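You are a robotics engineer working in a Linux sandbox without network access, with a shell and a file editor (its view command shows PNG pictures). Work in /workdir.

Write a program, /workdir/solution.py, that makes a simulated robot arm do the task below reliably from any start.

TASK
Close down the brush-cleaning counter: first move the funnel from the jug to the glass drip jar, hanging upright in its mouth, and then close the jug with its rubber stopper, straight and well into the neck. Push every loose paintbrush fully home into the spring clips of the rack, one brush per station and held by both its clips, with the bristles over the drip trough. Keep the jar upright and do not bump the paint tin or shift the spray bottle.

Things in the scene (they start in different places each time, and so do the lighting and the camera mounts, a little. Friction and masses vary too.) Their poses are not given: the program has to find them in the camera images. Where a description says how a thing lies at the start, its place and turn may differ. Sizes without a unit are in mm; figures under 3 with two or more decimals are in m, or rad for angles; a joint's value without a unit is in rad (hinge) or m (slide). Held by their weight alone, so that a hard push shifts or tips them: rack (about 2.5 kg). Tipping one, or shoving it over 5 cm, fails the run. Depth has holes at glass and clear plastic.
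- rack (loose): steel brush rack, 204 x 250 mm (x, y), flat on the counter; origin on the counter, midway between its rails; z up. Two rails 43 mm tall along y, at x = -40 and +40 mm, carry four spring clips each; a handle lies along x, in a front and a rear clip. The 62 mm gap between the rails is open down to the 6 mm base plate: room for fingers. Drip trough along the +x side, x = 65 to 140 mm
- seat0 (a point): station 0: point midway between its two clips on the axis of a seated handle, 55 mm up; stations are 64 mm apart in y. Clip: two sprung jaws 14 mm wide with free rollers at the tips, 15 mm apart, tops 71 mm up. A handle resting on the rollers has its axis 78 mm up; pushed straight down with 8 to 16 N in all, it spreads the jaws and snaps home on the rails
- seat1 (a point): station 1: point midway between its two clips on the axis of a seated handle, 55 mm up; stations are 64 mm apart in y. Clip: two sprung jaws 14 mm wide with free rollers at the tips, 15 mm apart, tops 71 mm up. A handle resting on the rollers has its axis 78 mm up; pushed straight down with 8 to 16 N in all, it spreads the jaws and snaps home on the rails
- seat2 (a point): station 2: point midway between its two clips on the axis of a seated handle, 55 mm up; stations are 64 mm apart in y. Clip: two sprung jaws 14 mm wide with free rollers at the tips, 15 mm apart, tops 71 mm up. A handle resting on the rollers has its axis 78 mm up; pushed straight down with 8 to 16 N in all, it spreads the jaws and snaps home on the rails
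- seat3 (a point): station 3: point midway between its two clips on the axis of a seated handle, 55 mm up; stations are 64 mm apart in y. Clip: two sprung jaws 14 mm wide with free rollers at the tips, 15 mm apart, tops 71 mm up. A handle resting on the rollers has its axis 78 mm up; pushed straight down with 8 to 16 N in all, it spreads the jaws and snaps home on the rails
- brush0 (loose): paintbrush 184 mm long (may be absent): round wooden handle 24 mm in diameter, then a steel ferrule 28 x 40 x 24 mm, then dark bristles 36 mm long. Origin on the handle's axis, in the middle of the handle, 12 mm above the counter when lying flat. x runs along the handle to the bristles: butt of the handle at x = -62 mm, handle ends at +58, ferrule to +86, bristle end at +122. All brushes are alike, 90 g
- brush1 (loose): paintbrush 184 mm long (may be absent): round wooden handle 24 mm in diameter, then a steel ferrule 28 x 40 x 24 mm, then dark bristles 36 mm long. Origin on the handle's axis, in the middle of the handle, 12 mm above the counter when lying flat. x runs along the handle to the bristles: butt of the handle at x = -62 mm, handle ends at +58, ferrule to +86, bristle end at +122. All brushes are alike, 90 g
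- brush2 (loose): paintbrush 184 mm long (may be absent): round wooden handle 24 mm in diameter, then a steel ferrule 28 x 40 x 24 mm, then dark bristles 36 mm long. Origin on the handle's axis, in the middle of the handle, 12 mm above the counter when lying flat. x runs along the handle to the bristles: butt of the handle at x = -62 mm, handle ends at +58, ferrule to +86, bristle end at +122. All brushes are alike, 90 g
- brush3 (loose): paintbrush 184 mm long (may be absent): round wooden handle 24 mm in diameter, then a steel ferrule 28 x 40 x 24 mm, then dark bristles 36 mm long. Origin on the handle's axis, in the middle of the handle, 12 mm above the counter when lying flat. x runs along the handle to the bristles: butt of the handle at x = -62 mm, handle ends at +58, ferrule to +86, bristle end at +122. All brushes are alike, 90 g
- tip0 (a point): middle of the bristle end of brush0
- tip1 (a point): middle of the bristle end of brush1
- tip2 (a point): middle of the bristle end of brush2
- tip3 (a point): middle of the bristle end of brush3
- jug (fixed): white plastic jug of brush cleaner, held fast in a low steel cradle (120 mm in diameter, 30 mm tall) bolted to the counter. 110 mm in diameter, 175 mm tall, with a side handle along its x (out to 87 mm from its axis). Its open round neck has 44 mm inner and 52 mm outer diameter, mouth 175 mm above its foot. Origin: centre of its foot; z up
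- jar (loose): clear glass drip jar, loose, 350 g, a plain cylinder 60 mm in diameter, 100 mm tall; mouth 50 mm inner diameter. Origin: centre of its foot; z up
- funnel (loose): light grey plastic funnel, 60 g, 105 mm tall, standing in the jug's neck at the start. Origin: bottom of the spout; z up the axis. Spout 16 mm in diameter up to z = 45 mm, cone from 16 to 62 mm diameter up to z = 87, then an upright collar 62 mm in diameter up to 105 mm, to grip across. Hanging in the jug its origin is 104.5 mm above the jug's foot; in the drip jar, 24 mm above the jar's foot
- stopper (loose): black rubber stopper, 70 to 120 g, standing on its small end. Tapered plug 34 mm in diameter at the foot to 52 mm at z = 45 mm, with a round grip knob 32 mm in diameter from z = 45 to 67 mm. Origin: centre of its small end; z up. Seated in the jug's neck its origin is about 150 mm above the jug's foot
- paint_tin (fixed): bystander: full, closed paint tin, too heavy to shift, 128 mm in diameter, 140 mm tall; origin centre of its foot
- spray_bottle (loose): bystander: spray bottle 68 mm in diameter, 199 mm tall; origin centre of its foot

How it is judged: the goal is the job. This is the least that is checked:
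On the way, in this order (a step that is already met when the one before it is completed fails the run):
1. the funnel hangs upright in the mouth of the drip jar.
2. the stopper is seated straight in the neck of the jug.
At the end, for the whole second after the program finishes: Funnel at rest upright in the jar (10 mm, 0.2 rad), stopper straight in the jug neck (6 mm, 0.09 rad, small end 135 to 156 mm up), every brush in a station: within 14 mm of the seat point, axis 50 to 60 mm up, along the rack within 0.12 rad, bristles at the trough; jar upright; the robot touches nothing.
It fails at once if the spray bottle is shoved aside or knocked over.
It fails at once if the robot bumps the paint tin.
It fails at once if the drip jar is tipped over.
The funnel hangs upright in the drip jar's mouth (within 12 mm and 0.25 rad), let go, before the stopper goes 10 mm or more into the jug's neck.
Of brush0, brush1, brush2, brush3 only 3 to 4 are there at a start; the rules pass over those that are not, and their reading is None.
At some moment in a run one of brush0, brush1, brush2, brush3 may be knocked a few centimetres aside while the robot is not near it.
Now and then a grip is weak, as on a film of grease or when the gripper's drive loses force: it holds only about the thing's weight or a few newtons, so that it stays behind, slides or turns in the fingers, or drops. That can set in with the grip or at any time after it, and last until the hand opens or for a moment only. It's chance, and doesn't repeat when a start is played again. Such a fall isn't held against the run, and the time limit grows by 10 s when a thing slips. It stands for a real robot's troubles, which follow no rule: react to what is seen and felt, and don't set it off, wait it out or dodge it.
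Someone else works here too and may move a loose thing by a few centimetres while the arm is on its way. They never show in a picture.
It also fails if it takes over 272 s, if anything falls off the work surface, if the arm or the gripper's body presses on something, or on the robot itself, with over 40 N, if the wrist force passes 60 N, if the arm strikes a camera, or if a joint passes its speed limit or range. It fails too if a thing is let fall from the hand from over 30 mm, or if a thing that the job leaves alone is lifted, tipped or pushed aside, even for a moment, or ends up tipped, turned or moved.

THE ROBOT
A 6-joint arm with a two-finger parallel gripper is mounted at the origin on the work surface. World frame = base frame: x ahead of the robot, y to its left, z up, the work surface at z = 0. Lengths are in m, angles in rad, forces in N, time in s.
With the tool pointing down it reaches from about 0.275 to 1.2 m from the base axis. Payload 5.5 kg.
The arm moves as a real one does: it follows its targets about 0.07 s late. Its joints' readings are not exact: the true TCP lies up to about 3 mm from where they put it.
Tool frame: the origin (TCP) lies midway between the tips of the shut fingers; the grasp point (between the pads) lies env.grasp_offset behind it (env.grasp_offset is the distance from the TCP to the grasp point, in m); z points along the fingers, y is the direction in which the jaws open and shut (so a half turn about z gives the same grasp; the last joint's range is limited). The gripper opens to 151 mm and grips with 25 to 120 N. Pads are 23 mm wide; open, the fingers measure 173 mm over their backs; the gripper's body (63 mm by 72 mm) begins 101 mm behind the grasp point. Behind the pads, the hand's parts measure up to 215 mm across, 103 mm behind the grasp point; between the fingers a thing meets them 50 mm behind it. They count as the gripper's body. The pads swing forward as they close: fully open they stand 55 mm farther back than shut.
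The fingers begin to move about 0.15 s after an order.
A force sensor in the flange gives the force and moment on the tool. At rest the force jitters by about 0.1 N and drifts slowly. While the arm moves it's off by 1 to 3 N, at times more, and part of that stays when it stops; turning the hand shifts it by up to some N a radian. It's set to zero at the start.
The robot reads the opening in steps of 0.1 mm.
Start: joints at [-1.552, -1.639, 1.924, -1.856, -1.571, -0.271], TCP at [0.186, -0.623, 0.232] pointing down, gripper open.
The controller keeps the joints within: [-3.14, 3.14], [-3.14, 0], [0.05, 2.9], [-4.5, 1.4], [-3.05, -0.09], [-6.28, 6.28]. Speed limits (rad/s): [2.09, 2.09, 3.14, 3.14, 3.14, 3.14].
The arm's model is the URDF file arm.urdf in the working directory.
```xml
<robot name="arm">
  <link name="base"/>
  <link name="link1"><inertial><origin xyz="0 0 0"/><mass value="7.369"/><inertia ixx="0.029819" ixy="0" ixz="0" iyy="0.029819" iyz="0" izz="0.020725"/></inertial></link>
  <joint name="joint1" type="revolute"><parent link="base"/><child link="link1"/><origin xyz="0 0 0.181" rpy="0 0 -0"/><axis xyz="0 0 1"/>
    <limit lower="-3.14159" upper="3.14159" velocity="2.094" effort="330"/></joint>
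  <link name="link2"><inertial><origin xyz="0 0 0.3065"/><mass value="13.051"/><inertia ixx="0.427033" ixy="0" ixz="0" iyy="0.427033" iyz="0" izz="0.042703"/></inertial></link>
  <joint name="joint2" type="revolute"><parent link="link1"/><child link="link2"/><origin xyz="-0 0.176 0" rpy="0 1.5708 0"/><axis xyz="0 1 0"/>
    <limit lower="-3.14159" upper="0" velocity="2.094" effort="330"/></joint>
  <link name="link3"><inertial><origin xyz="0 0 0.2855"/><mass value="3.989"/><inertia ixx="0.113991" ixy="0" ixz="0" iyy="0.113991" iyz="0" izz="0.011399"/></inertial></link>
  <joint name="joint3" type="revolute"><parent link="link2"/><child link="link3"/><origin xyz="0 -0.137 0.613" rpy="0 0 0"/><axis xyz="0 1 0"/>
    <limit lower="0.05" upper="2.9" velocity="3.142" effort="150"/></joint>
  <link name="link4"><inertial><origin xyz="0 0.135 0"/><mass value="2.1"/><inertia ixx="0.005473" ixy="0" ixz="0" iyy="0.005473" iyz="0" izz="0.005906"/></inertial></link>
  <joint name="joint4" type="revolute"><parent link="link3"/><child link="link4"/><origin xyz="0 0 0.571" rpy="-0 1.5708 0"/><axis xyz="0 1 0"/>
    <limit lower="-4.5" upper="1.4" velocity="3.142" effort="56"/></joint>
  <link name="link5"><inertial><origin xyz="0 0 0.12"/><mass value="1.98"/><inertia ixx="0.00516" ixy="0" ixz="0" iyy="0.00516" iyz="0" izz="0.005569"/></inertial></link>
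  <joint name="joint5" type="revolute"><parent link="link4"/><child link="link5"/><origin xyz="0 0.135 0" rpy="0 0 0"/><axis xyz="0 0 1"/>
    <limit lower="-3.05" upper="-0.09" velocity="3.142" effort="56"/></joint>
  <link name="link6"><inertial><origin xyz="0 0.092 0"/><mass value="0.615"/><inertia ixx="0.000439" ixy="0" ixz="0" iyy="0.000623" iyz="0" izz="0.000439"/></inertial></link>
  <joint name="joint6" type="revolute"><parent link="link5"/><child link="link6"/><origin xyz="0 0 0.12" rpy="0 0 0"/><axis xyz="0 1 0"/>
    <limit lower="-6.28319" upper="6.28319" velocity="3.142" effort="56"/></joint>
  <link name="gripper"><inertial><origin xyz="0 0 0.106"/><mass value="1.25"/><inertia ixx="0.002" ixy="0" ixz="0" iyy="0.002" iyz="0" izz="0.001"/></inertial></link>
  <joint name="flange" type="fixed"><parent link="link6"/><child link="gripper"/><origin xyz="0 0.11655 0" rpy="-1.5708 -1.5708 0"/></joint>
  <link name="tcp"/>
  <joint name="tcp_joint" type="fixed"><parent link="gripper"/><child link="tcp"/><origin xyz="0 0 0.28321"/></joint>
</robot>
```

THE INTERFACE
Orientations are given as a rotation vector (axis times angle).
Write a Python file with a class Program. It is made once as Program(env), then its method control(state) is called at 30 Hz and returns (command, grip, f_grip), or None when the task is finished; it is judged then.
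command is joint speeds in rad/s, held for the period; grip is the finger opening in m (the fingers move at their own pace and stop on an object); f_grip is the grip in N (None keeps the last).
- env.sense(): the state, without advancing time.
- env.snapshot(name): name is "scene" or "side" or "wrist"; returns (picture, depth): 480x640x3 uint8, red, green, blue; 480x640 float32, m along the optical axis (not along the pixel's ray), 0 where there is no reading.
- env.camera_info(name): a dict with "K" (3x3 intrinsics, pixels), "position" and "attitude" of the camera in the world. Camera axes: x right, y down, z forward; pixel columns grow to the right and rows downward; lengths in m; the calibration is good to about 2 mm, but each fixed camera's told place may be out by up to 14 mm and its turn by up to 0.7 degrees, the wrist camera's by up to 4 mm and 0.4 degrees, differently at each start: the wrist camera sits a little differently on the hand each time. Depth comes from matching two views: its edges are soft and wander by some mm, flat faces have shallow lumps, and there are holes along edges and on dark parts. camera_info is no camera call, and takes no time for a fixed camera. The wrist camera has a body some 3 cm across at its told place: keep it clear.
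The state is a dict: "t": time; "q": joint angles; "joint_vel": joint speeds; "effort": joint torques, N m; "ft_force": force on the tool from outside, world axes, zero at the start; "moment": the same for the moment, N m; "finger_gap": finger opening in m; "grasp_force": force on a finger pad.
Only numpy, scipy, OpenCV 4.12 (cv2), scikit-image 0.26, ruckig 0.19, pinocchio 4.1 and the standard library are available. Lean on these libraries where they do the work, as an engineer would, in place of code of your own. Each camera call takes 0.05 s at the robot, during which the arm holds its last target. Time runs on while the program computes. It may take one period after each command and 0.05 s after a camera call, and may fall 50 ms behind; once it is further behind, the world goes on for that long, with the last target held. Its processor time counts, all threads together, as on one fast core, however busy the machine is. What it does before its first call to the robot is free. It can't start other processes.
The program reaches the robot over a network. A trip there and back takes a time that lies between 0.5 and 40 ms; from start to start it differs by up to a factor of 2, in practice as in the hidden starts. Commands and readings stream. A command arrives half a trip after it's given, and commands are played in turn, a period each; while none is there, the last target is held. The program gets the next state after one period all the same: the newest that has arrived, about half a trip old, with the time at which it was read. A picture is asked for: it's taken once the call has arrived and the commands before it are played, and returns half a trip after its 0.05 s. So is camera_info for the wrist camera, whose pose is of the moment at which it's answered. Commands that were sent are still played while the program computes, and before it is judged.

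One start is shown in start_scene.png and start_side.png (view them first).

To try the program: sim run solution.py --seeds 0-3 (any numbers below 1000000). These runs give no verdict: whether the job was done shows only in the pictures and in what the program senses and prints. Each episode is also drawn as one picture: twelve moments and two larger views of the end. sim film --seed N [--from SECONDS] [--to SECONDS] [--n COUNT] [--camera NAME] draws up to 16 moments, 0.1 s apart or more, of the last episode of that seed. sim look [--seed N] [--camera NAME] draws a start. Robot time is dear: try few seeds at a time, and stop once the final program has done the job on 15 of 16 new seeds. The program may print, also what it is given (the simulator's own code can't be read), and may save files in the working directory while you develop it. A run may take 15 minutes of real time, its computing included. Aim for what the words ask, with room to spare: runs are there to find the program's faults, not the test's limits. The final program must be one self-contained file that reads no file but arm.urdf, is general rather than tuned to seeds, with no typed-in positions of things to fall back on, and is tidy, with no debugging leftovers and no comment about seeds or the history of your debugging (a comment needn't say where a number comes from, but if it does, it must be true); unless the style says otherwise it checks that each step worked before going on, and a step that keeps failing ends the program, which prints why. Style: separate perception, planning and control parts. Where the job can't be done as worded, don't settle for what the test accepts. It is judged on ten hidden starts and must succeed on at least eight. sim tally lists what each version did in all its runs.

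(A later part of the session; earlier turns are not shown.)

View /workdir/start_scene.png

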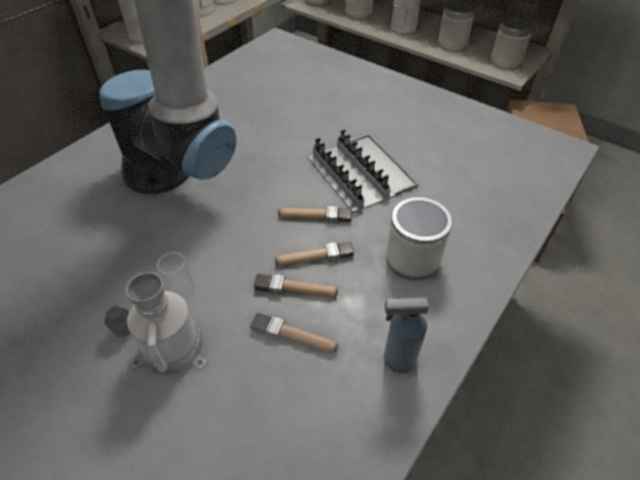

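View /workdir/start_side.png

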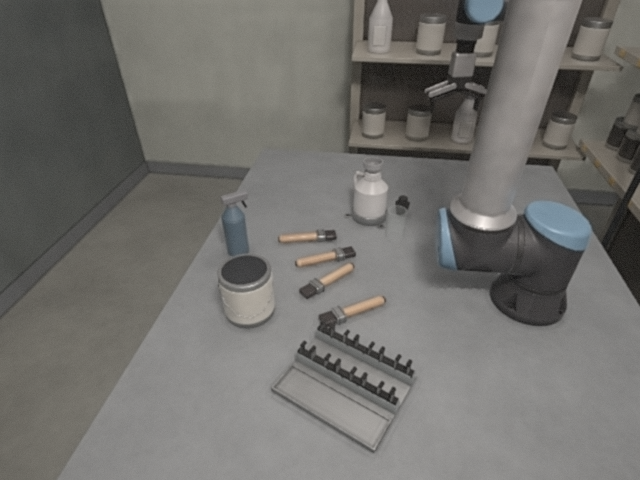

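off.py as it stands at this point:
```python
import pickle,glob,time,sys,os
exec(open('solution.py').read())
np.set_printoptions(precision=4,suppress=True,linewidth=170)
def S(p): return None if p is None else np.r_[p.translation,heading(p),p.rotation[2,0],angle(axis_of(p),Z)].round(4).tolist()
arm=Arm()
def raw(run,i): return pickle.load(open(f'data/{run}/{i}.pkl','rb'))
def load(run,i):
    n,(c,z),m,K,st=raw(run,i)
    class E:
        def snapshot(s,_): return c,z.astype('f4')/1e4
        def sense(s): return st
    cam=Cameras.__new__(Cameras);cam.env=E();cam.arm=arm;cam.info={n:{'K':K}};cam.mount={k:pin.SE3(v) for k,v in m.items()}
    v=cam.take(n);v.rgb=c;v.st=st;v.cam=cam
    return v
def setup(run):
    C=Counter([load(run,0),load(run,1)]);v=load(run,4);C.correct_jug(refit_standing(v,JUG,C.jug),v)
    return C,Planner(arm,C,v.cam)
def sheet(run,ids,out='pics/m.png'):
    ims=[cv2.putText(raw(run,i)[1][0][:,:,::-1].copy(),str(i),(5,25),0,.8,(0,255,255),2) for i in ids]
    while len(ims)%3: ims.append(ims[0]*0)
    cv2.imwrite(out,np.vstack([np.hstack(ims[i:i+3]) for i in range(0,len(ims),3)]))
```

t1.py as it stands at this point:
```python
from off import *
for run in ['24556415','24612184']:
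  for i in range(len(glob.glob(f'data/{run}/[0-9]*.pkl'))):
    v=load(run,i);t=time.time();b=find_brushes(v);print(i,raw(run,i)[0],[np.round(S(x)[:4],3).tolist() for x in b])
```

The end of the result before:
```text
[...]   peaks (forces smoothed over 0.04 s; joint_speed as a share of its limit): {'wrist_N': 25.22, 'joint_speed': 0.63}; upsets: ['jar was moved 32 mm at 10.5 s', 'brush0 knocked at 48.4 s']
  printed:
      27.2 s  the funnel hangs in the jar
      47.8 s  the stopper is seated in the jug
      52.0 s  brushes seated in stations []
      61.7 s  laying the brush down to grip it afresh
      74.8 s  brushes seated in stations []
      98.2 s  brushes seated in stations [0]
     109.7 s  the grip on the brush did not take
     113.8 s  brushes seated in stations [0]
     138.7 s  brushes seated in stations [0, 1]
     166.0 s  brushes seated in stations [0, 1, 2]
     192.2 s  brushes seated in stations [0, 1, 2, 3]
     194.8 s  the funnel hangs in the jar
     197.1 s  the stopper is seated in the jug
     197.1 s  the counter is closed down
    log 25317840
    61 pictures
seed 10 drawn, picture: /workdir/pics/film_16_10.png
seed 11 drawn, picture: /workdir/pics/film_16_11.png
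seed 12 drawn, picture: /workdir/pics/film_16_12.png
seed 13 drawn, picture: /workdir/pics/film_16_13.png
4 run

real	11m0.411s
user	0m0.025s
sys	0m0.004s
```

```bash
cd /workdir; cat > tr.py <<'E'
from off import *
run=sys.argv[1];t0,t1=map(float,sys.argv[2:4]);k=int(sys.argv[4]) if len(sys.argv)>4 else 6
for st,q,o in pickle.load(open(f'data/{run}/trace.pkl','rb'))[::k]:
    if t0<st['t']<t1: print('%.2f'%st['t'],arm.pose(st['q']).translation,st['ft_force'].round(1),'%.1f %.1f %.0f'%(o*1e3,st['finger_gap']*1e3,st['grasp_force']))
E
for r in 25157542 25349107 25317840; do echo == $r; grep -E "grip |held|CONTACT|press|\*\* (lay|the br|the grip)" data/$r/ev.txt | cut -c1-150; done; python tr.py 25157542 80 86.5; echo; python tr.py 25349107 87 92.5; echo;  python tr.py 25349107 134 140; echo; python tr.py 25317840 107 110 3
python - <<'E'
import pickle
tr=pickle.load(open('/workdir/data/25317840/trace.pkl','rb'))
print([(round(s['t']),round(s['wall']-tr[0][0]['wall'])) for s,_,_ in tr[::300]])
E
```

```text
== 25157542
  11.8 #6 grip 0.06402355092127962 46.73003142386733
  17.1 #7 find_held ([-0.0002, 0.0015, 0.0761, 1.8606, -0.0118, 3.1298], 'prior', [-0.0003, 0.0009, 0.0757, 1.8606, -0.0118, 3.1298])
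  18.7 #8 find_held ([-0.0002, 0.0014, 0.0759, 1.8606, -0.0118, 3.1298], 'prior', [-0.0002, 0.0015, 0.0761, 1.8606, -0.0118, 3.1298])
  20.9 #9 find_held ([-0.0004, 0.0014, 0.0759, 1.8606, -0.0118, 3.1298], 'prior', [-0.0002, 0.0014, 0.0759, 1.8606, -0.0118, 3.1298])
  32.8 #12 grip 0.032929025506923275 59.64431628584862
  38.2 #13 find_held ([0.0009, 0.0006, 0.0473, 1.8606, 0.0061, 3.1335], 'prior', [0.0003, -0.0002, 0.0464, 1.8606, 0.0061, 3.1335])
  44.0 #13 press True [ -0.1565   0.2683 -11.5522] z 0.1927827258928705 dt 2.3
  58.2 #20 grip 0.02465622675351558 82.22721174359322
  62.9 #21 find_held ([0.0077, 0.0, -0.0082, -3.1416, -0.0053, 3.1363], 'prior', [0.008, 0.0, -0.0089, -3.1416, -0.0067, 3.1349])
  64.6 #22 find_held ([0.0082, 0.0, -0.0075, -3.1416, -0.0017, 3.1399], 'prior', [0.0077, 0.0, -0.0082, -3.1416, -0.0053, 3.1363])
  70.4 #22 press True [ -0.5485  -0.061  -28.8248] z 0.04564316723511336 dt 4.3
  81.5 #27 grip 0.024684008634667243 82.57170706987381
  86.2 #28 ** the brush has slipped out of the fingers
  95.9 #33 grip 0.024668781871084244 82.38289520144463
 100.6 #34 find_held ([0.0083, 0.0, -0.0085, -3.1416, -0.0042, 3.1373], 'prior', [0.008, -0.0, -0.0087, -3.1416, -0.0051, 3.1364])
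 102.2 #35 find_held ([0.0089, 0.0, -0.0078, -3.1416, -0.0019, 3.1396], 'prior', [0.0083, 0.0, -0.0085, -3.1416, -0.0042, 3.1373])
 108.1 #35 press True [ -0.5134  -0.1559 -28.8263] z 0.04540623949485101 dt 4.3
 119.7 #40 grip 0.024535519667617738 82.00764387845993
 124.8 #41 find_held ([0.0087, 0.0, -0.0079, -3.1416, -0.0021, 3.1395], 'prior', [0.008, -0.0, -0.0088, 3.1416, -0.0034, 3.1382])
 126.5 #42 find_held ([0.0086, 0.0, -0.0073, -3.1416, -0.0036, 3.138], 'prior', [0.0087, 0.0, -0.0079, -3.1416, -0.0021, 3.1395])
 132.3 #42 press True [ -0.216   -0.2202 -28.6429] z 0.04600824901716788 dt 4.2
== 25349107
  11.5 #6 grip 0.06403537059386377 46.87659536391074
  16.7 #7 find_held ([-0.0009, 0.0013, 0.0757, 1.8605, -0.0124, 3.1272], 'prior', [-0.0009, 0.0008, 0.0757, 1.8605, -0.0124, 3.1272])
  18.2 #8 find_held ([-0.0008, 0.0014, 0.0758, 1.8605, -0.0124, 3.1272], 'prior', [-0.0009, 0.0013, 0.0757, 1.8605, -0.0124, 3.1272])
  20.5 #9 find_held ([-0.0009, 0.0013, 0.0753, 1.8605, -0.0124, 3.1272], 'prior', [-0.0008, 0.0014, 0.0758, 1.8605, -0.0124, 3.1272])
  39.8 #16 grip 0.03303435318847241 59.67317953705788
  44.9 #17 find_held ([0.0006, 0.0007, 0.0487, 1.8605, 0.0076, 3.1307], 'prior', [0.0005, -0.0002, 0.0464, 1.8605, 0.0076, 3.1307])
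  51.1 #17 press True [ -0.0182   0.6786 -13.9284] z 0.1917265796488135 dt 2.6
  65.9 #24 grip 0.024556293088028508 82.2652342915535
  71.0 #25 find_held ([0.0067, -0.0, -0.0063, 0.0, -0.0025, 3.139], 'prior', [0.006, -0.0, -0.0086, -0.0, -0.0007, 3.1409])
  72.7 #26 find_held ([0.0065, -0.0, -0.0068, 0.0, -0.0003, 3.1413], 'prior', [0.0067, -0.0, -0.0063, 0.0, -0.0025, 3.139])
  78.7 #26 press True [ -0.7048   0.1219 -29.4567] z 0.04572028162958974 dt 4.3
  89.8 #31 grip 0.024540274171506206 82.06659972667694
  92.0 #31 ** laying the brush down to grip it afresh
  95.6 #34 find_held ([-0.0401, 0.0, -0.0075, 0.0, 0.0011, 3.1405], 'prior', [-0.04, -0.0, -0.0086, -0.0, -0.0006, 3.141])
 110.3 #39 grip 0.024676276950874636 82.47583419084549
 116.5 #40 find_held ([-0.0077, -0.0, -0.0064, 0.0, 0.0002, 3.1414], 'prior', [-0.008, 0.0, -0.0085, -0.0, 0.0009, 3.1407])
 118.2 #41 find_held ([-0.0078, -0.0, -0.0071, 0.0, 0.0029, 3.1387], 'prior', [-0.0077, -0.0, -0.0064, 0.0, 0.0002, 3.1414])
 124.2 #41 press True [ -0.506   -0.1635 -29.4921] z 0.045402493547000156 dt 4.3
 135.4 #46 grip 0.024497036636402528 82.80765429139137
 139.8 #47 ** the brush has slipped out of the fingers
 149.5 #52 grip 0.02453110750456779 83.23013305664062
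 153.9 #53 ** the brush has slipped out of the fingers
 163.6 #58 grip 0.024552953413344198 82.22382232546806
 168.9 #59 find_held ([-0.0081, -0.0, -0.0062, 0.0, 0.0004, 3.1412], 'prior', [-0.008, -0.0, -0.0085, 0.0, -0.0014, 3.1402])
 170.6 #60 find_held ([-0.0086, -0.0, -0.0067, 0.0, 0.0016, 3.14], 'prior', [-0.0081, -0.0, -0.0062, 0.0, 0.0004, 3.1412])
 176.4 #60 press True [ -0.0005  -0.2789 -29.5128] z 0.04582914206479338 dt 4.3
== 25317840
  11.4 #6 grip 0.06393724519139553 46.937040373304626
  16.6 #7 find_held ([-0.0007, 0.0008, 0.0755, 1.8605, -0.0055, 3.1313], 'prior', [-0.0008, 0.0002, 0.0757, 1.8605, -0.0055, 3.1313])
  18.6 #8 find_held ([-0.0007, 0.0007, 0.0758, 1.8605, -0.0055, 3.1313], 'prior', [-0.0007, 0.0008, 0.0755, 1.8605, -0.0055, 3.1313])
  20.0 #9 find_held ([-0.0007, 0.0007, 0.0757, 1.8605, -0.0055, 3.1313], 'prior', [-0.0007, 0.0007, 0.0758, 1.8605, -0.0055, 3.1313])
  22.2 #10 find_held ([-0.0008, 0.0008, 0.0756, 1.8605, -0.0055, 3.1313], 'prior', [-0.0007, 0.0007, 0.0757, 1.8605, -0.0055, 3.1313])
  34.0 #13 grip 0.033011863298496896 59.394304901361465
  39.3 #14 find_held ([0.0002, 0.0004, 0.0474, 1.8605, 0.0036, 3.1335], 'prior', [0.0004, -0.0001, 0.0464, 1.8605, 0.0036, 3.1335])
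  45.0 #14 press True [ -0.2364   0.1261 -11.6586] z 0.19272206297860756 dt 2.3
  59.6 #21 grip 0.024424788632746663 81.91177904605865
  61.7 #21 ** laying the brush down to grip it afresh
  67.1 #24 find_held ([0.0444, 0.0, -0.0081, -0.0, 0.0024, 3.1392], 'prior', [0.045, -0.0, -0.0088, -0.0, -0.001, 3.1406])
  82.5 #29 grip 0.02453804198957643 82.03892067074776
  87.1 #30 find_held ([0.0087, 0.0, -0.0043, -3.1416, 0.0963, 3.0452], 'prior', [0.008, 0.0, -0.0086, 3.1416, -0.0024, 3.1392])
  89.0 #31 find_held ([0.0097, 0.0, -0.0041, 3.1416, 0.1006, 3.0408], 'prior', [0.0087, 0.0, -0.0043, -3.1416, 0.0963, 3.0452])
  95.1 #31 press True [ -0.5414  -0.1976 -29.2295] z 0.04965427422389873 dt 4.4
 108.5 #36 grip 0.02453766312755308 82.03422278165817
 109.7 #36 ** the grip on the brush did not take
 122.0 #41 grip 0.024664916101290332 82.33495965600014
 127.9 #42 find_held ([-0.0081, -0.0, -0.0077, 0.0, 0.0063, 3.1353], 'prior', [-0.008, -0.0, -0.0086, 0.0, -0.0041, 3.1375])
 129.7 #43 find_held ([-0.0082, -0.0, -0.0074, 0.0, -0.0008, 3.1407], 'prior', [-0.0081, -0.0, -0.0077, 0.0, 0.0063, 3.1353])
 135.6 #43 press True [ -0.5301  -0.1836 -28.938 ] z 0.04563719010627809 dt 4.3
 148.0 #48 grip 0.024453259308057446 82.26481541991234
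 155.3 #49 find_held ([0.0069, 0.0, -0.0068, -3.1416, -0.0047, 3.1369], 'prior', [0.008, 0.0, -0.0088, 3.1416, -0.0038, 3.1378])
 157.0 #50 find_held ([0.0072, 0.0, -0.0067, -3.1416, -0.0054, 3.1362], 'prior', [0.0069, 0.0, -0.0068, -3.1416, -0.0047, 3.1369])
 162.9 #50 press True [ -0.1688  -0.2777 -28.7687] z 0.04646072958377273 dt 4.3
 176.3 #55 grip 0.024537347319072294 82.03030675649643
 181.5 #56 find_held ([-0.0066, -0.0, -0.0075, 0.0, 0.0005, 3.1411], 'prior', [-0.008, -0.0, -0.0086, -0.0, -0.0028, 3.1388])
 183.2 #57 find_held ([-0.0069, -0.0, -0.007, -0.0, -0.0017, 3.1399], 'prior', [-0.0066, -0.0, -0.0075, 0.0, 0.0005, 3.1411])
 189.1 #57 press True [ -0.0711  -0.2971 -28.912 ] z 0.046055936636732075 dt 4.3
80.12 [ 0.6106 -0.1039  0.0184] [2.5 1.7 0.5] 48.0 48.0 0
80.32 [ 0.6106 -0.1039  0.0144] [2.4 0.8 0.3] 48.0 48.0 0
80.52 [ 0.6106 -0.1039  0.0104] [2.6 0.8 0.3] 48.0 48.0 0
80.72 [ 0.6106 -0.1039  0.0064] [2.8 1.2 0.3] 48.0 48.0 0
80.92 [ 0.6105 -0.1039  0.0033] [3.3 0.7 0.4] 48.0 48.0 0
81.12 [ 0.6106 -0.1039  0.0031] [2.8 1.2 0.5] 0.0 48.0 0
81.32 [ 0.6106 -0.1039  0.0031] [-5.1  3.9 23.6] 0.0 22.1 27
81.52 [ 0.6115 -0.1044  0.004 ] [3.6 0.7 9.2] 0.0 18.0 82
81.72 [ 0.611  -0.1041  0.0034] [3.4 1.  3.6] 0.0 21.8 30
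81.92 [ 0.6109 -0.1041  0.0034] [3.7 0.9 3.1] 0.0 21.9 28
82.12 [ 0.6109 -0.1041  0.0034] [3.4 1.  3.1] 0.0 21.9 28
82.32 [ 0.6109 -0.1041  0.0034] [3.5 1.  3.1] 0.0 21.9 28
82.52 [ 0.6109 -0.1041  0.0034] [3.6 0.9 3. ] 0.0 21.9 28
82.72 [ 0.611  -0.1041  0.0034] [3.4 0.8 3.2] 0.0 21.9 28
82.92 [ 0.6105 -0.1039  0.0041] [ 3.1  1.4 -0.7] 0.0 21.9 28
83.12 [ 0.6105 -0.1039  0.0095] [ 2.7  1.2 -0.7] 0.0 21.9 27
83.32 [ 0.6105 -0.1039  0.0156] [ 2.9  1.8 -1.2] 0.0 21.9 26
83.52 [ 0.6106 -0.1039  0.0213] [ 2.   0.9 -1. ] 0.0 21.9 26
83.72 [ 0.6106 -0.1039  0.0231] [ 1.9  0.9 -1.4] 0.0 21.8 27
83.92 [ 0.6102 -0.1037  0.029 ] [ 2.8  1.  -2.5] 0.0 21.6 28
84.12 [ 0.6103 -0.1038  0.0621] [ 3.5  0.9 -1.7] 0.0 0.8 0
84.32 [ 0.6106 -0.1039  0.1119] [ 2.7  1.7 -0.4] 0.0 0.0 0
84.52 [ 0.6107 -0.104   0.1614] [2.1 1.7 0. ] 0.0 0.0 0
84.72 [ 0.611  -0.1041  0.1953] [1.8 1.2 0.8] 0.0 0.0 0
84.92 [ 0.6108 -0.104   0.2014] [2.8 0.9 0.3] 0.0 0.0 0
85.12 [ 0.6103 -0.0936  0.2013] [ 1.8 -2.6 -0.8] 0.0 -0.0 0
85.32 [ 0.6053 -0.0381  0.2021] [ 3.  -1.6 -1.1] 0.0 -0.0 0
85.52 [0.582  0.0642 0.203 ] [3.6 1.5 0.5] 0.0 -0.0 0
85.72 [0.5322 0.1755 0.2029] [ 2.   2.4 -0.7] 0.0 0.0 0
85.92 [0.4814 0.2483 0.202 ] [ 0.5  2.3 -1.1] 0.0 0.0 0
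86.12 [0.455  0.278  0.2013] [-0.9  2.1  0.3] 0.0 0.0 0
86.43 [0.452  0.2811 0.2012] [0.9 0.8 0.2] 151.0 -0.0 0

87.08 [0.5597 0.0466 0.0417] [0.6 2.9 0.7] 36.0 36.0 0
87.28 [0.5597 0.0466 0.0417] [0.6 3.  0.9] 36.0 36.0 0
87.48 [0.5597 0.0466 0.04  ] [0.6 2.9 0.9] 36.0 36.0 0
87.68 [0.5597 0.0466 0.036 ] [-0.1  2.2  0.4] 36.0 36.0 0
87.88 [0.5597 0.0466 0.032 ] [0.3 3.  0.5] 36.0 36.0 0
88.08 [0.5597 0.0466 0.028 ] [0.  2.9 0.8] 36.0 36.0 0
88.28 [0.5597 0.0466 0.024 ] [-0.4  3.2  0.8] 36.0 36.0 0
88.48 [0.5597 0.0466 0.02  ] [-0.2  3.   0.5] 36.0 36.0 0
88.68 [0.5597 0.0466 0.016 ] [0.  3.2 0.7] 36.0 36.0 0
88.88 [0.5597 0.0466 0.012 ] [0.3 2.8 0.5] 36.0 36.0 0
89.08 [0.5597 0.0466 0.008 ] [0.4 3.5 0.7] 36.0 36.0 0
89.28 [0.5596 0.0466 0.0042] [0.5 3.4 0.7] 36.0 36.0 0
89.48 [0.5596 0.0466 0.0031] [0.4 3.2 0.7] 0.0 36.0 0
89.68 [0.5598 0.0465 0.0032] [-3.6  4.6 23. ] 0.0 21.1 41
89.88 [0.5608 0.0464 0.0039] [ 0.2  4.1 12. ] 0.0 17.9 82
90.08 [0.5608 0.0464 0.0039] [ 0.6  3.8 12. ] 0.0 17.9 82
90.28 [0.5608 0.0464 0.0039] [ 0.4  4.1 11.9] 0.0 17.9 82
90.48 [0.5608 0.0464 0.0039] [ 0.4  4.2 12. ] 0.0 17.9 82
90.68 [0.5608 0.0464 0.0039] [ 0.2  3.8 11.9] 0.0 17.9 82
90.88 [0.5608 0.0464 0.0039] [ 0.4  3.9 11.9] 0.0 17.9 82
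91.08 [0.5608 0.0464 0.004 ] [ 0.9  4.1 10.4] 0.0 17.9 82
91.28 [0.5595 0.0466 0.0056] [ 0.3  3.1 -1. ] 0.0 17.8 82
91.48 [0.5596 0.0466 0.0115] [ 0.6  3.6 -0.6] 0.0 17.8 82
91.68 [0.5596 0.0466 0.0175] [ 0.3  3.8 -0.6] 0.0 17.8 82
91.88 [0.5597 0.0466 0.0225] [ 0.1  3.2 -0.8] 0.0 17.8 82
92.35 [0.5595 0.0466 0.0233] [ 0.4  2.9 -1.2] 0.0 17.8 82

134.18 [ 0.4428 -0.2188  0.014 ] [0.5 3.3 1. ] 48.0 48.0 0
134.38 [ 0.4428 -0.2188  0.01  ] [1.1 3.  0.9] 48.0 48.0 0
134.57 [ 0.4428 -0.2188  0.006 ] [0.4 3.  0.7] 48.0 48.0 0
134.78 [ 0.4428 -0.2187  0.0032] [1.3 3.2 0.3] 48.0 48.0 0
134.97 [ 0.4428 -0.2188  0.0031] [1.2 3.2 0.6] 0.0 47.4 0
135.18 [ 0.4435 -0.2193  0.0037] [-0.9  8.5 29.9] 0.0 18.2 80
135.38 [ 0.4436 -0.2195  0.0039] [2.5 2.1 9.9] 0.0 17.8 83
135.57 [ 0.4429 -0.2188  0.0032] [1.4 2.9 1. ] 0.0 23.6 5
135.78 [ 0.4428 -0.2187  0.0033] [ 1.1  2.9 -0.1] 0.0 23.6 4
135.97 [ 0.4428 -0.2187  0.0075] [ 1.5  3.6 -0.1] 0.0 23.6 4
136.18 [ 0.4428 -0.2188  0.0136] [0.6 3.5 0.8] 0.0 23.1 3
136.38 [ 0.443  -0.219   0.0199] [-0.7  3.   5.9] 0.0 16.8 5
136.57 [ 0.4433 -0.2194  0.0236] [-0.7  2.6 10. ] 0.0 6.6 5
136.78 [ 0.443  -0.2189  0.0253] [ 0.7  2.5 -0.3] 0.0 0.1 0
136.97 [ 0.4425 -0.2184  0.0479] [ 1.8  3.  -1.1] 0.0 0.0 0
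137.18 [ 0.4428 -0.2188  0.0951] [-0.   3.   0.7] 0.0 0.0 0
137.38 [ 0.4429 -0.2188  0.1452] [1.5 3.8 0.5] 0.0 0.0 0
137.57 [ 0.4431 -0.219   0.1875] [0.7 2.9 2.5] 0.0 0.0 0
137.78 [ 0.4431 -0.219   0.2016] [1.  2.7 1.1] 0.0 0.0 0
137.97 [ 0.4441 -0.2168  0.2016] [0.1 1.4 0.5] 0.0 -0.0 0
138.18 [ 0.4579 -0.1927  0.2017] [1.  0.  0.5] 0.0 -0.0 0
138.38 [ 0.4855 -0.132   0.2021] [1.6 0.4 0.8] 0.0 0.0 0
138.57 [ 0.5104 -0.0398  0.2025] [2.9 3.1 1.5] 0.0 0.0 0
138.78 [0.5176 0.0601 0.2026] [3.  2.2 0. ] 0.0 0.0 0
138.97 [0.5052 0.1614 0.2026] [3.5 0.4 0.1] 0.0 0.0 0
139.18 [0.4729 0.2599 0.2023] [ 1.7  3.2 -1.4] 0.0 0.0 0
139.38 [0.43  0.339 0.202] [1.5 4.4 2. ] 0.0 -0.0 0
139.57 [0.4005 0.3797 0.2016] [ 0.9  3.5 -0.5] 0.0 -0.0 0
139.78 [0.3934 0.3885 0.2015] [1.7 3.1 0.6] 0.0 -0.0 0

107.05 [ 0.4629 -0.0877  0.0207] [0.7 0.1 0.9] 36.0 36.0 0
107.15 [ 0.4629 -0.0877  0.0187] [ 0.3 -0.6  0.6] 36.0 36.0 0
107.25 [ 0.4629 -0.0877  0.0167] [ 0.4 -0.3  0.5] 36.0 36.0 0
107.35 [ 0.4629 -0.0877  0.0147] [ 0.2 -0.5  0.8] 36.0 36.0 0
107.45 [ 0.4629 -0.0877  0.0127] [ 0.5 -0.2  0.2] 36.0 36.0 0
107.55 [ 0.4629 -0.0877  0.0107] [ 0.7 -0.5  0.7] 36.0 36.0 0
107.65 [ 0.4629 -0.0877  0.0087] [ 1.  -0.3  0.7] 36.0 36.0 0
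107.75 [ 0.4629 -0.0877  0.0067] [1.  0.1 0.3] 36.0 36.0 0
107.85 [ 0.4629 -0.0877  0.0048] [ 0.1 -0.1 -0.1] 36.0 36.0 0
107.95 [ 0.4628 -0.0877  0.0034] [ 0.1 -0.2 -0.1] 36.0 36.0 0
108.05 [ 0.4628 -0.0877  0.0031] [ 0.3 -0.   0. ] 0.0 36.0 0
108.15 [ 0.4629 -0.0877  0.0031] [ 0.5 -0.1 -0.1] 0.0 36.0 0
108.25 [ 0.4629 -0.0877  0.0031] [ 0.4  0.2 -0.1] 0.0 27.0 0
108.35 [ 0.4639 -0.0882  0.004 ] [ 0.4  1.5 12.6] 0.0 17.9 82
108.45 [ 0.4639 -0.0882  0.004 ] [ 0.3  1.6 13.9] 0.0 17.9 82
108.55 [ 0.4635 -0.0881  0.0037] [ 0.9  0.6 -0.4] 0.0 22.1 23
108.65 [ 0.463  -0.0878  0.0032] [1.2 0.1 0.5] 0.0 23.5 7
108.75 [ 0.463  -0.0877  0.0032] [ 1.3 -0.1  0.2] 0.0 23.5 6
108.85 [ 0.463  -0.0877  0.0032] [ 1.2 -0.1  0. ] 0.0 23.5 6
108.95 [ 0.4628 -0.0876  0.0035] [ 1.2 -0.3 -0.9] 0.0 23.5 6
109.05 [ 0.4628 -0.0876  0.0054] [ 0.6 -0.5 -0.8] 0.0 23.5 6
109.15 [ 0.4628 -0.0877  0.0083] [ 0.4 -0.3 -0.9] 0.0 23.5 6
109.25 [ 0.4628 -0.0877  0.0113] [ 0.8  0.3 -0.9] 0.0 23.5 6
109.35 [ 0.4628 -0.0877  0.0143] [ 0.6  0.  -1.1] 0.0 23.5 5
109.45 [ 0.463  -0.0878  0.0175] [-0.4  0.   5.2] 0.0 19.9 6
109.55 [ 0.4633 -0.0881  0.0207] [-1.1 -0.7  9.7] 0.0 14.5 7
109.65 [ 0.4636 -0.0883  0.0232] [-1.2 -0.8 13.7] 0.0 7.4 7
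109.75 [ 0.464  -0.0885  0.0241] [ 1.  -0.7 11.2] 36.0 0.1 6
109.85 [ 0.464  -0.0884  0.0241] [ 1.1 -1.  12.3] 36.0 0.0 6
109.95 [ 0.464  -0.0883  0.024 ] [3.3 0.6 9. ] 36.0 9.0 5
[(0, 0), (12, 23), (23, 43), (34, 64), (44, 87), (55, 120), (66, 154), (77, 186), (87, 227), (98, 259), (108, 296), (119, 353), (130, 391), (140, 426), (151, 462), (161, 495), (172, 530), (182, 567), (193, 602)]
```

```bash
cd /workdir; awk '$1>25 && $1<40' data/25349107/ev.txt | cut -c1-170; grep " grasp " data/25349107/ev.txt data/25317840/ev.txt | cut -c1-170; cat > t1.py <<'E'
from off import *
ims=[raw(r,i)[1][0][:,:,::-1] for r,i in [('25349107',11),('25349107',30),('25349107',31),('25317840',20),('25317840',21),('25317840',36)]]
cv2.imwrite('pics/m.png',np.vstack([np.hstack(ims[:3]),np.hstack(ims[3:])]))
E
python t1.py
```

View /workdir/pics/m.png

```text
  25.6 #10 find_brushes []
  25.6 #10 fit_turned (np.float64(0.89), [0.2945, -0.3628, 0.0239, -0.0001, -0.0133, 0.0203])
  25.6 #10 ** the funnel hangs in the jar
  28.2 #11 find_brushes [[0.5124, 0.2043, 0.0116, 3.0189, -0.0012, 0.0012]]
  28.2 #11 fit_turned (np.float64(-0.14), [0.5049, 0.4035, 0.0166, -0.1045, 0.3319, 0.6725])
  28.2 #11 fit_turned (np.float64(0.28), [0.4003, 0.4521, 0.0079, -0.0416, 0.2104, 0.4384])
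  28.2 #11 fit_turned (np.float64(-0.03), [0.3852, 0.3492, 0.0584, 1.0237, -0.7032, 1.6174])
  28.2 #11 fit_turned (np.float64(0.15), [0.4922, 0.3124, 0.0097, -0.0646, 0.2391, 0.5691])
  30.1 #14 find_brushes [[0.5121, 0.2042, 0.0115, 3.0338, 0.0042, 0.0042]]
  30.1 #14 fit_turned (np.float64(0.38), [0.4866, 0.3866, 0.0363, 0.7884, 0.5336, 1.9302])
  30.1 #14 fit_turned (np.float64(-0.01), [0.4294, 0.302, 0.0614, 2.9119, -0.9973, 1.6421])
  30.1 #14 fit_turned (np.float64(0.2), [0.4274, 0.4386, 0.0094, -0.0681, 0.2884, 0.5375])
  30.1 #14 fit_turned (np.float64(0.25), [0.379, 0.3362, 0.0016, -0.0436, 0.1481, 0.1959])
  30.1 #14 fit_turned (np.float64(0.52), [0.3316, 0.4738, 0.0552, 1.2198, -0.6716, 1.7953])
  30.1 #14 fit_turned (np.float64(0.42), [0.3202, 0.3982, 0.007, 0.134, 0.1699, 0.423])
  33.4 #15 find_brushes []
  33.4 #15 fit_turned (np.float64(0.83), [0.451, -0.358, -0.0003, -0.0, -0.0023, 0.0065])
  33.4 #15 grasp (np.float64(0.0), [0.4511, -0.3577, 0.0461, 1.8605, 0.0, 3.1416], 0.057999999999999996)
  36.5 #16 find_brushes []
  36.5 #16 fit_turned (np.float64(0.83), [0.4502, -0.3575, -0.0005, -0.0, -0.0076, 0.0108])
  36.5 #16 grasp (np.float64(0.0), [0.4506, -0.3578, 0.0458, 1.8605, 0.0, 3.1416], 0.057999999999999996)
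  39.8 #16 grip 0.03303435318847241 59.67317953705788
data/25349107/ev.txt:   6.6 #5 grasp (np.float64(0.0), [0.5333, -0.4389, 0.1799, 1.8606, 0.0, 3.1416], 0.088)
data/25349107/ev.txt:   8.3 #6 grasp (np.float64(0.0), [0.5334, -0.4386, 0.18, 1.8606, 0.0, 3.1416], 0.088)
data/25349107/ev.txt:  33.4 #15 grasp (np.float64(0.0), [0.4511, -0.3577, 0.0461, 1.8605, 0.0, 3.1416], 0.057999999999999996)
data/25349107/ev.txt:  36.5 #16 grasp (np.float64(0.0), [0.4506, -0.3578, 0.0458, 1.8605, 0.0, 3.1416], 0.057999999999999996)
data/25349107/ev.txt:  59.7 #23 grasp (0.3, [0.5177, 0.2039, 0.0031, 3.031, 0.0, 3.1416], 0.048)
data/25349107/ev.txt:  62.4 #24 grasp (0.3, [0.5176, 0.2038, 0.0031, 3.0303, 0.0, 3.1416], 0.048)
data/25349107/ev.txt:  83.7 #30 grasp (2.56, [0.561, 0.0464, 0.0031, 1.8527, 0.0, 3.1416], 0.036000000000000004)
data/25349107/ev.txt:  86.2 #31 grasp (2.56, [0.5597, 0.0466, 0.0031, 1.9235, 0.0, 3.1416], 0.036000000000000004)
data/25349107/ev.txt: 104.4 #38 grasp (0.0, [0.5918, -0.0818, 0.0031, 2.314, 0.0, 3.1416], 0.048)
data/25349107/ev.txt: 107.0 #39 grasp (0.0, [0.5919, -0.0812, 0.0031, 2.3196, 0.0, 3.1416], 0.048)
data/25349107/ev.txt: 129.8 #45 grasp (0.0, [0.4427, -0.2192, 0.0031, 1.5841, 0.0, 3.1416], 0.048)
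data/25349107/ev.txt: 132.1 #46 grasp (0.0, [0.4428, -0.2188, 0.0031, 1.5783, 0.0, 3.1416], 0.048)
data/25349107/ev.txt: 143.9 #51 grasp (0.0, [0.4435, -0.2193, 0.0031, 1.5923, 0.0, 3.1416], 0.048)
data/25349107/ev.txt: 146.2 #52 grasp (0.0, [0.4433, -0.219, 0.0031, 1.5797, 0.0, 3.1416], 0.048)
data/25349107/ev.txt: 158.0 #57 grasp (0.0, [0.4436, -0.2243, 0.0031, 1.5786, 0.0, 3.1416], 0.048)
data/25349107/ev.txt: 160.3 #58 grasp (0.0, [0.4436, -0.2239, 0.0031, 1.5819, 0.0, 3.1416], 0.048)
data/25317840/ev.txt:   6.7 #5 grasp (np.float64(0.0), [0.5138, -0.4555, 0.1812, 1.8606, 0.0, 3.1416], 0.088)
data/25317840/ev.txt:   8.3 #6 grasp (np.float64(0.0), [0.5136, -0.4554, 0.181, 1.8606, 0.0, 3.1416], 0.088)
data/25317840/ev.txt:  28.6 #12 grasp (np.float64(0.0), [0.4636, -0.2513, 0.0465, 1.8606, 0.0, 3.1416], 0.057999999999999996)
data/25317840/ev.txt:  30.7 #13 grasp (np.float64(0.0), [0.4631, -0.2514, 0.0461, 1.8606, 0.0, 3.1416], 0.057999999999999996)
data/25317840/ev.txt:  53.5 #20 grasp (2.5, [0.5357, 0.2199, 0.0031, 2.7616, 0.0, 3.1416], 0.048)
data/25317840/ev.txt:  56.1 #21 grasp (2.5, [0.5362, 0.2203, 0.0031, 2.7596, 0.0, 3.1416], 0.048)
data/25317840/ev.txt:  76.8 #28 grasp (0.0, [0.5038, 0.0399, 0.0031, 3.1326, 0.0, 3.1416], 0.048)
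data/25317840/ev.txt:  79.1 #29 grasp (0.0, [0.5039, 0.0402, 0.0031, 3.1306, 0.0, 3.1416], 0.048)
data/25317840/ev.txt: 100.3 #35 grasp (0.36, [0.463, -0.0868, 0.0031, -1.1471, 0.0, 3.1416], 0.036000000000000004)
data/25317840/ev.txt: 105.1 #36 grasp (0.36, [0.4629, -0.0877, 0.0031, -1.162, 0.0, 3.1416], 0.036000000000000004)
data/25317840/ev.txt: 115.8 #40 grasp (0.0, [0.579, -0.0574, 0.0031, 0.1388, 0.0, 3.1416], 0.048)
data/25317840/ev.txt: 118.7 #41 grasp (0.0, [0.5796, -0.0583, 0.0031, 0.1365, 0.0, 3.1416], 0.048)
data/25317840/ev.txt: 142.1 #47 grasp (0.0, [0.0609, -0.4054, 0.0031, 0.0045, 0.0, 3.1416], 0.048)
data/25317840/ev.txt: 144.7 #48 grasp (0.0, [0.0591, -0.4051, 0.0031, 0.0024, 0.0, 3.1416], 0.048)
data/25317840/ev.txt: 168.3 #54 grasp (0.0, [0.4506, -0.0908, 0.0031, -1.1478, 0.0, 3.1416], 0.048)
data/25317840/ev.txt: 172.9 #55 grasp (0.0, [0.4505, -0.0914, 0.0031, -1.1545, 0.0, 3.1416], 0.048)
```

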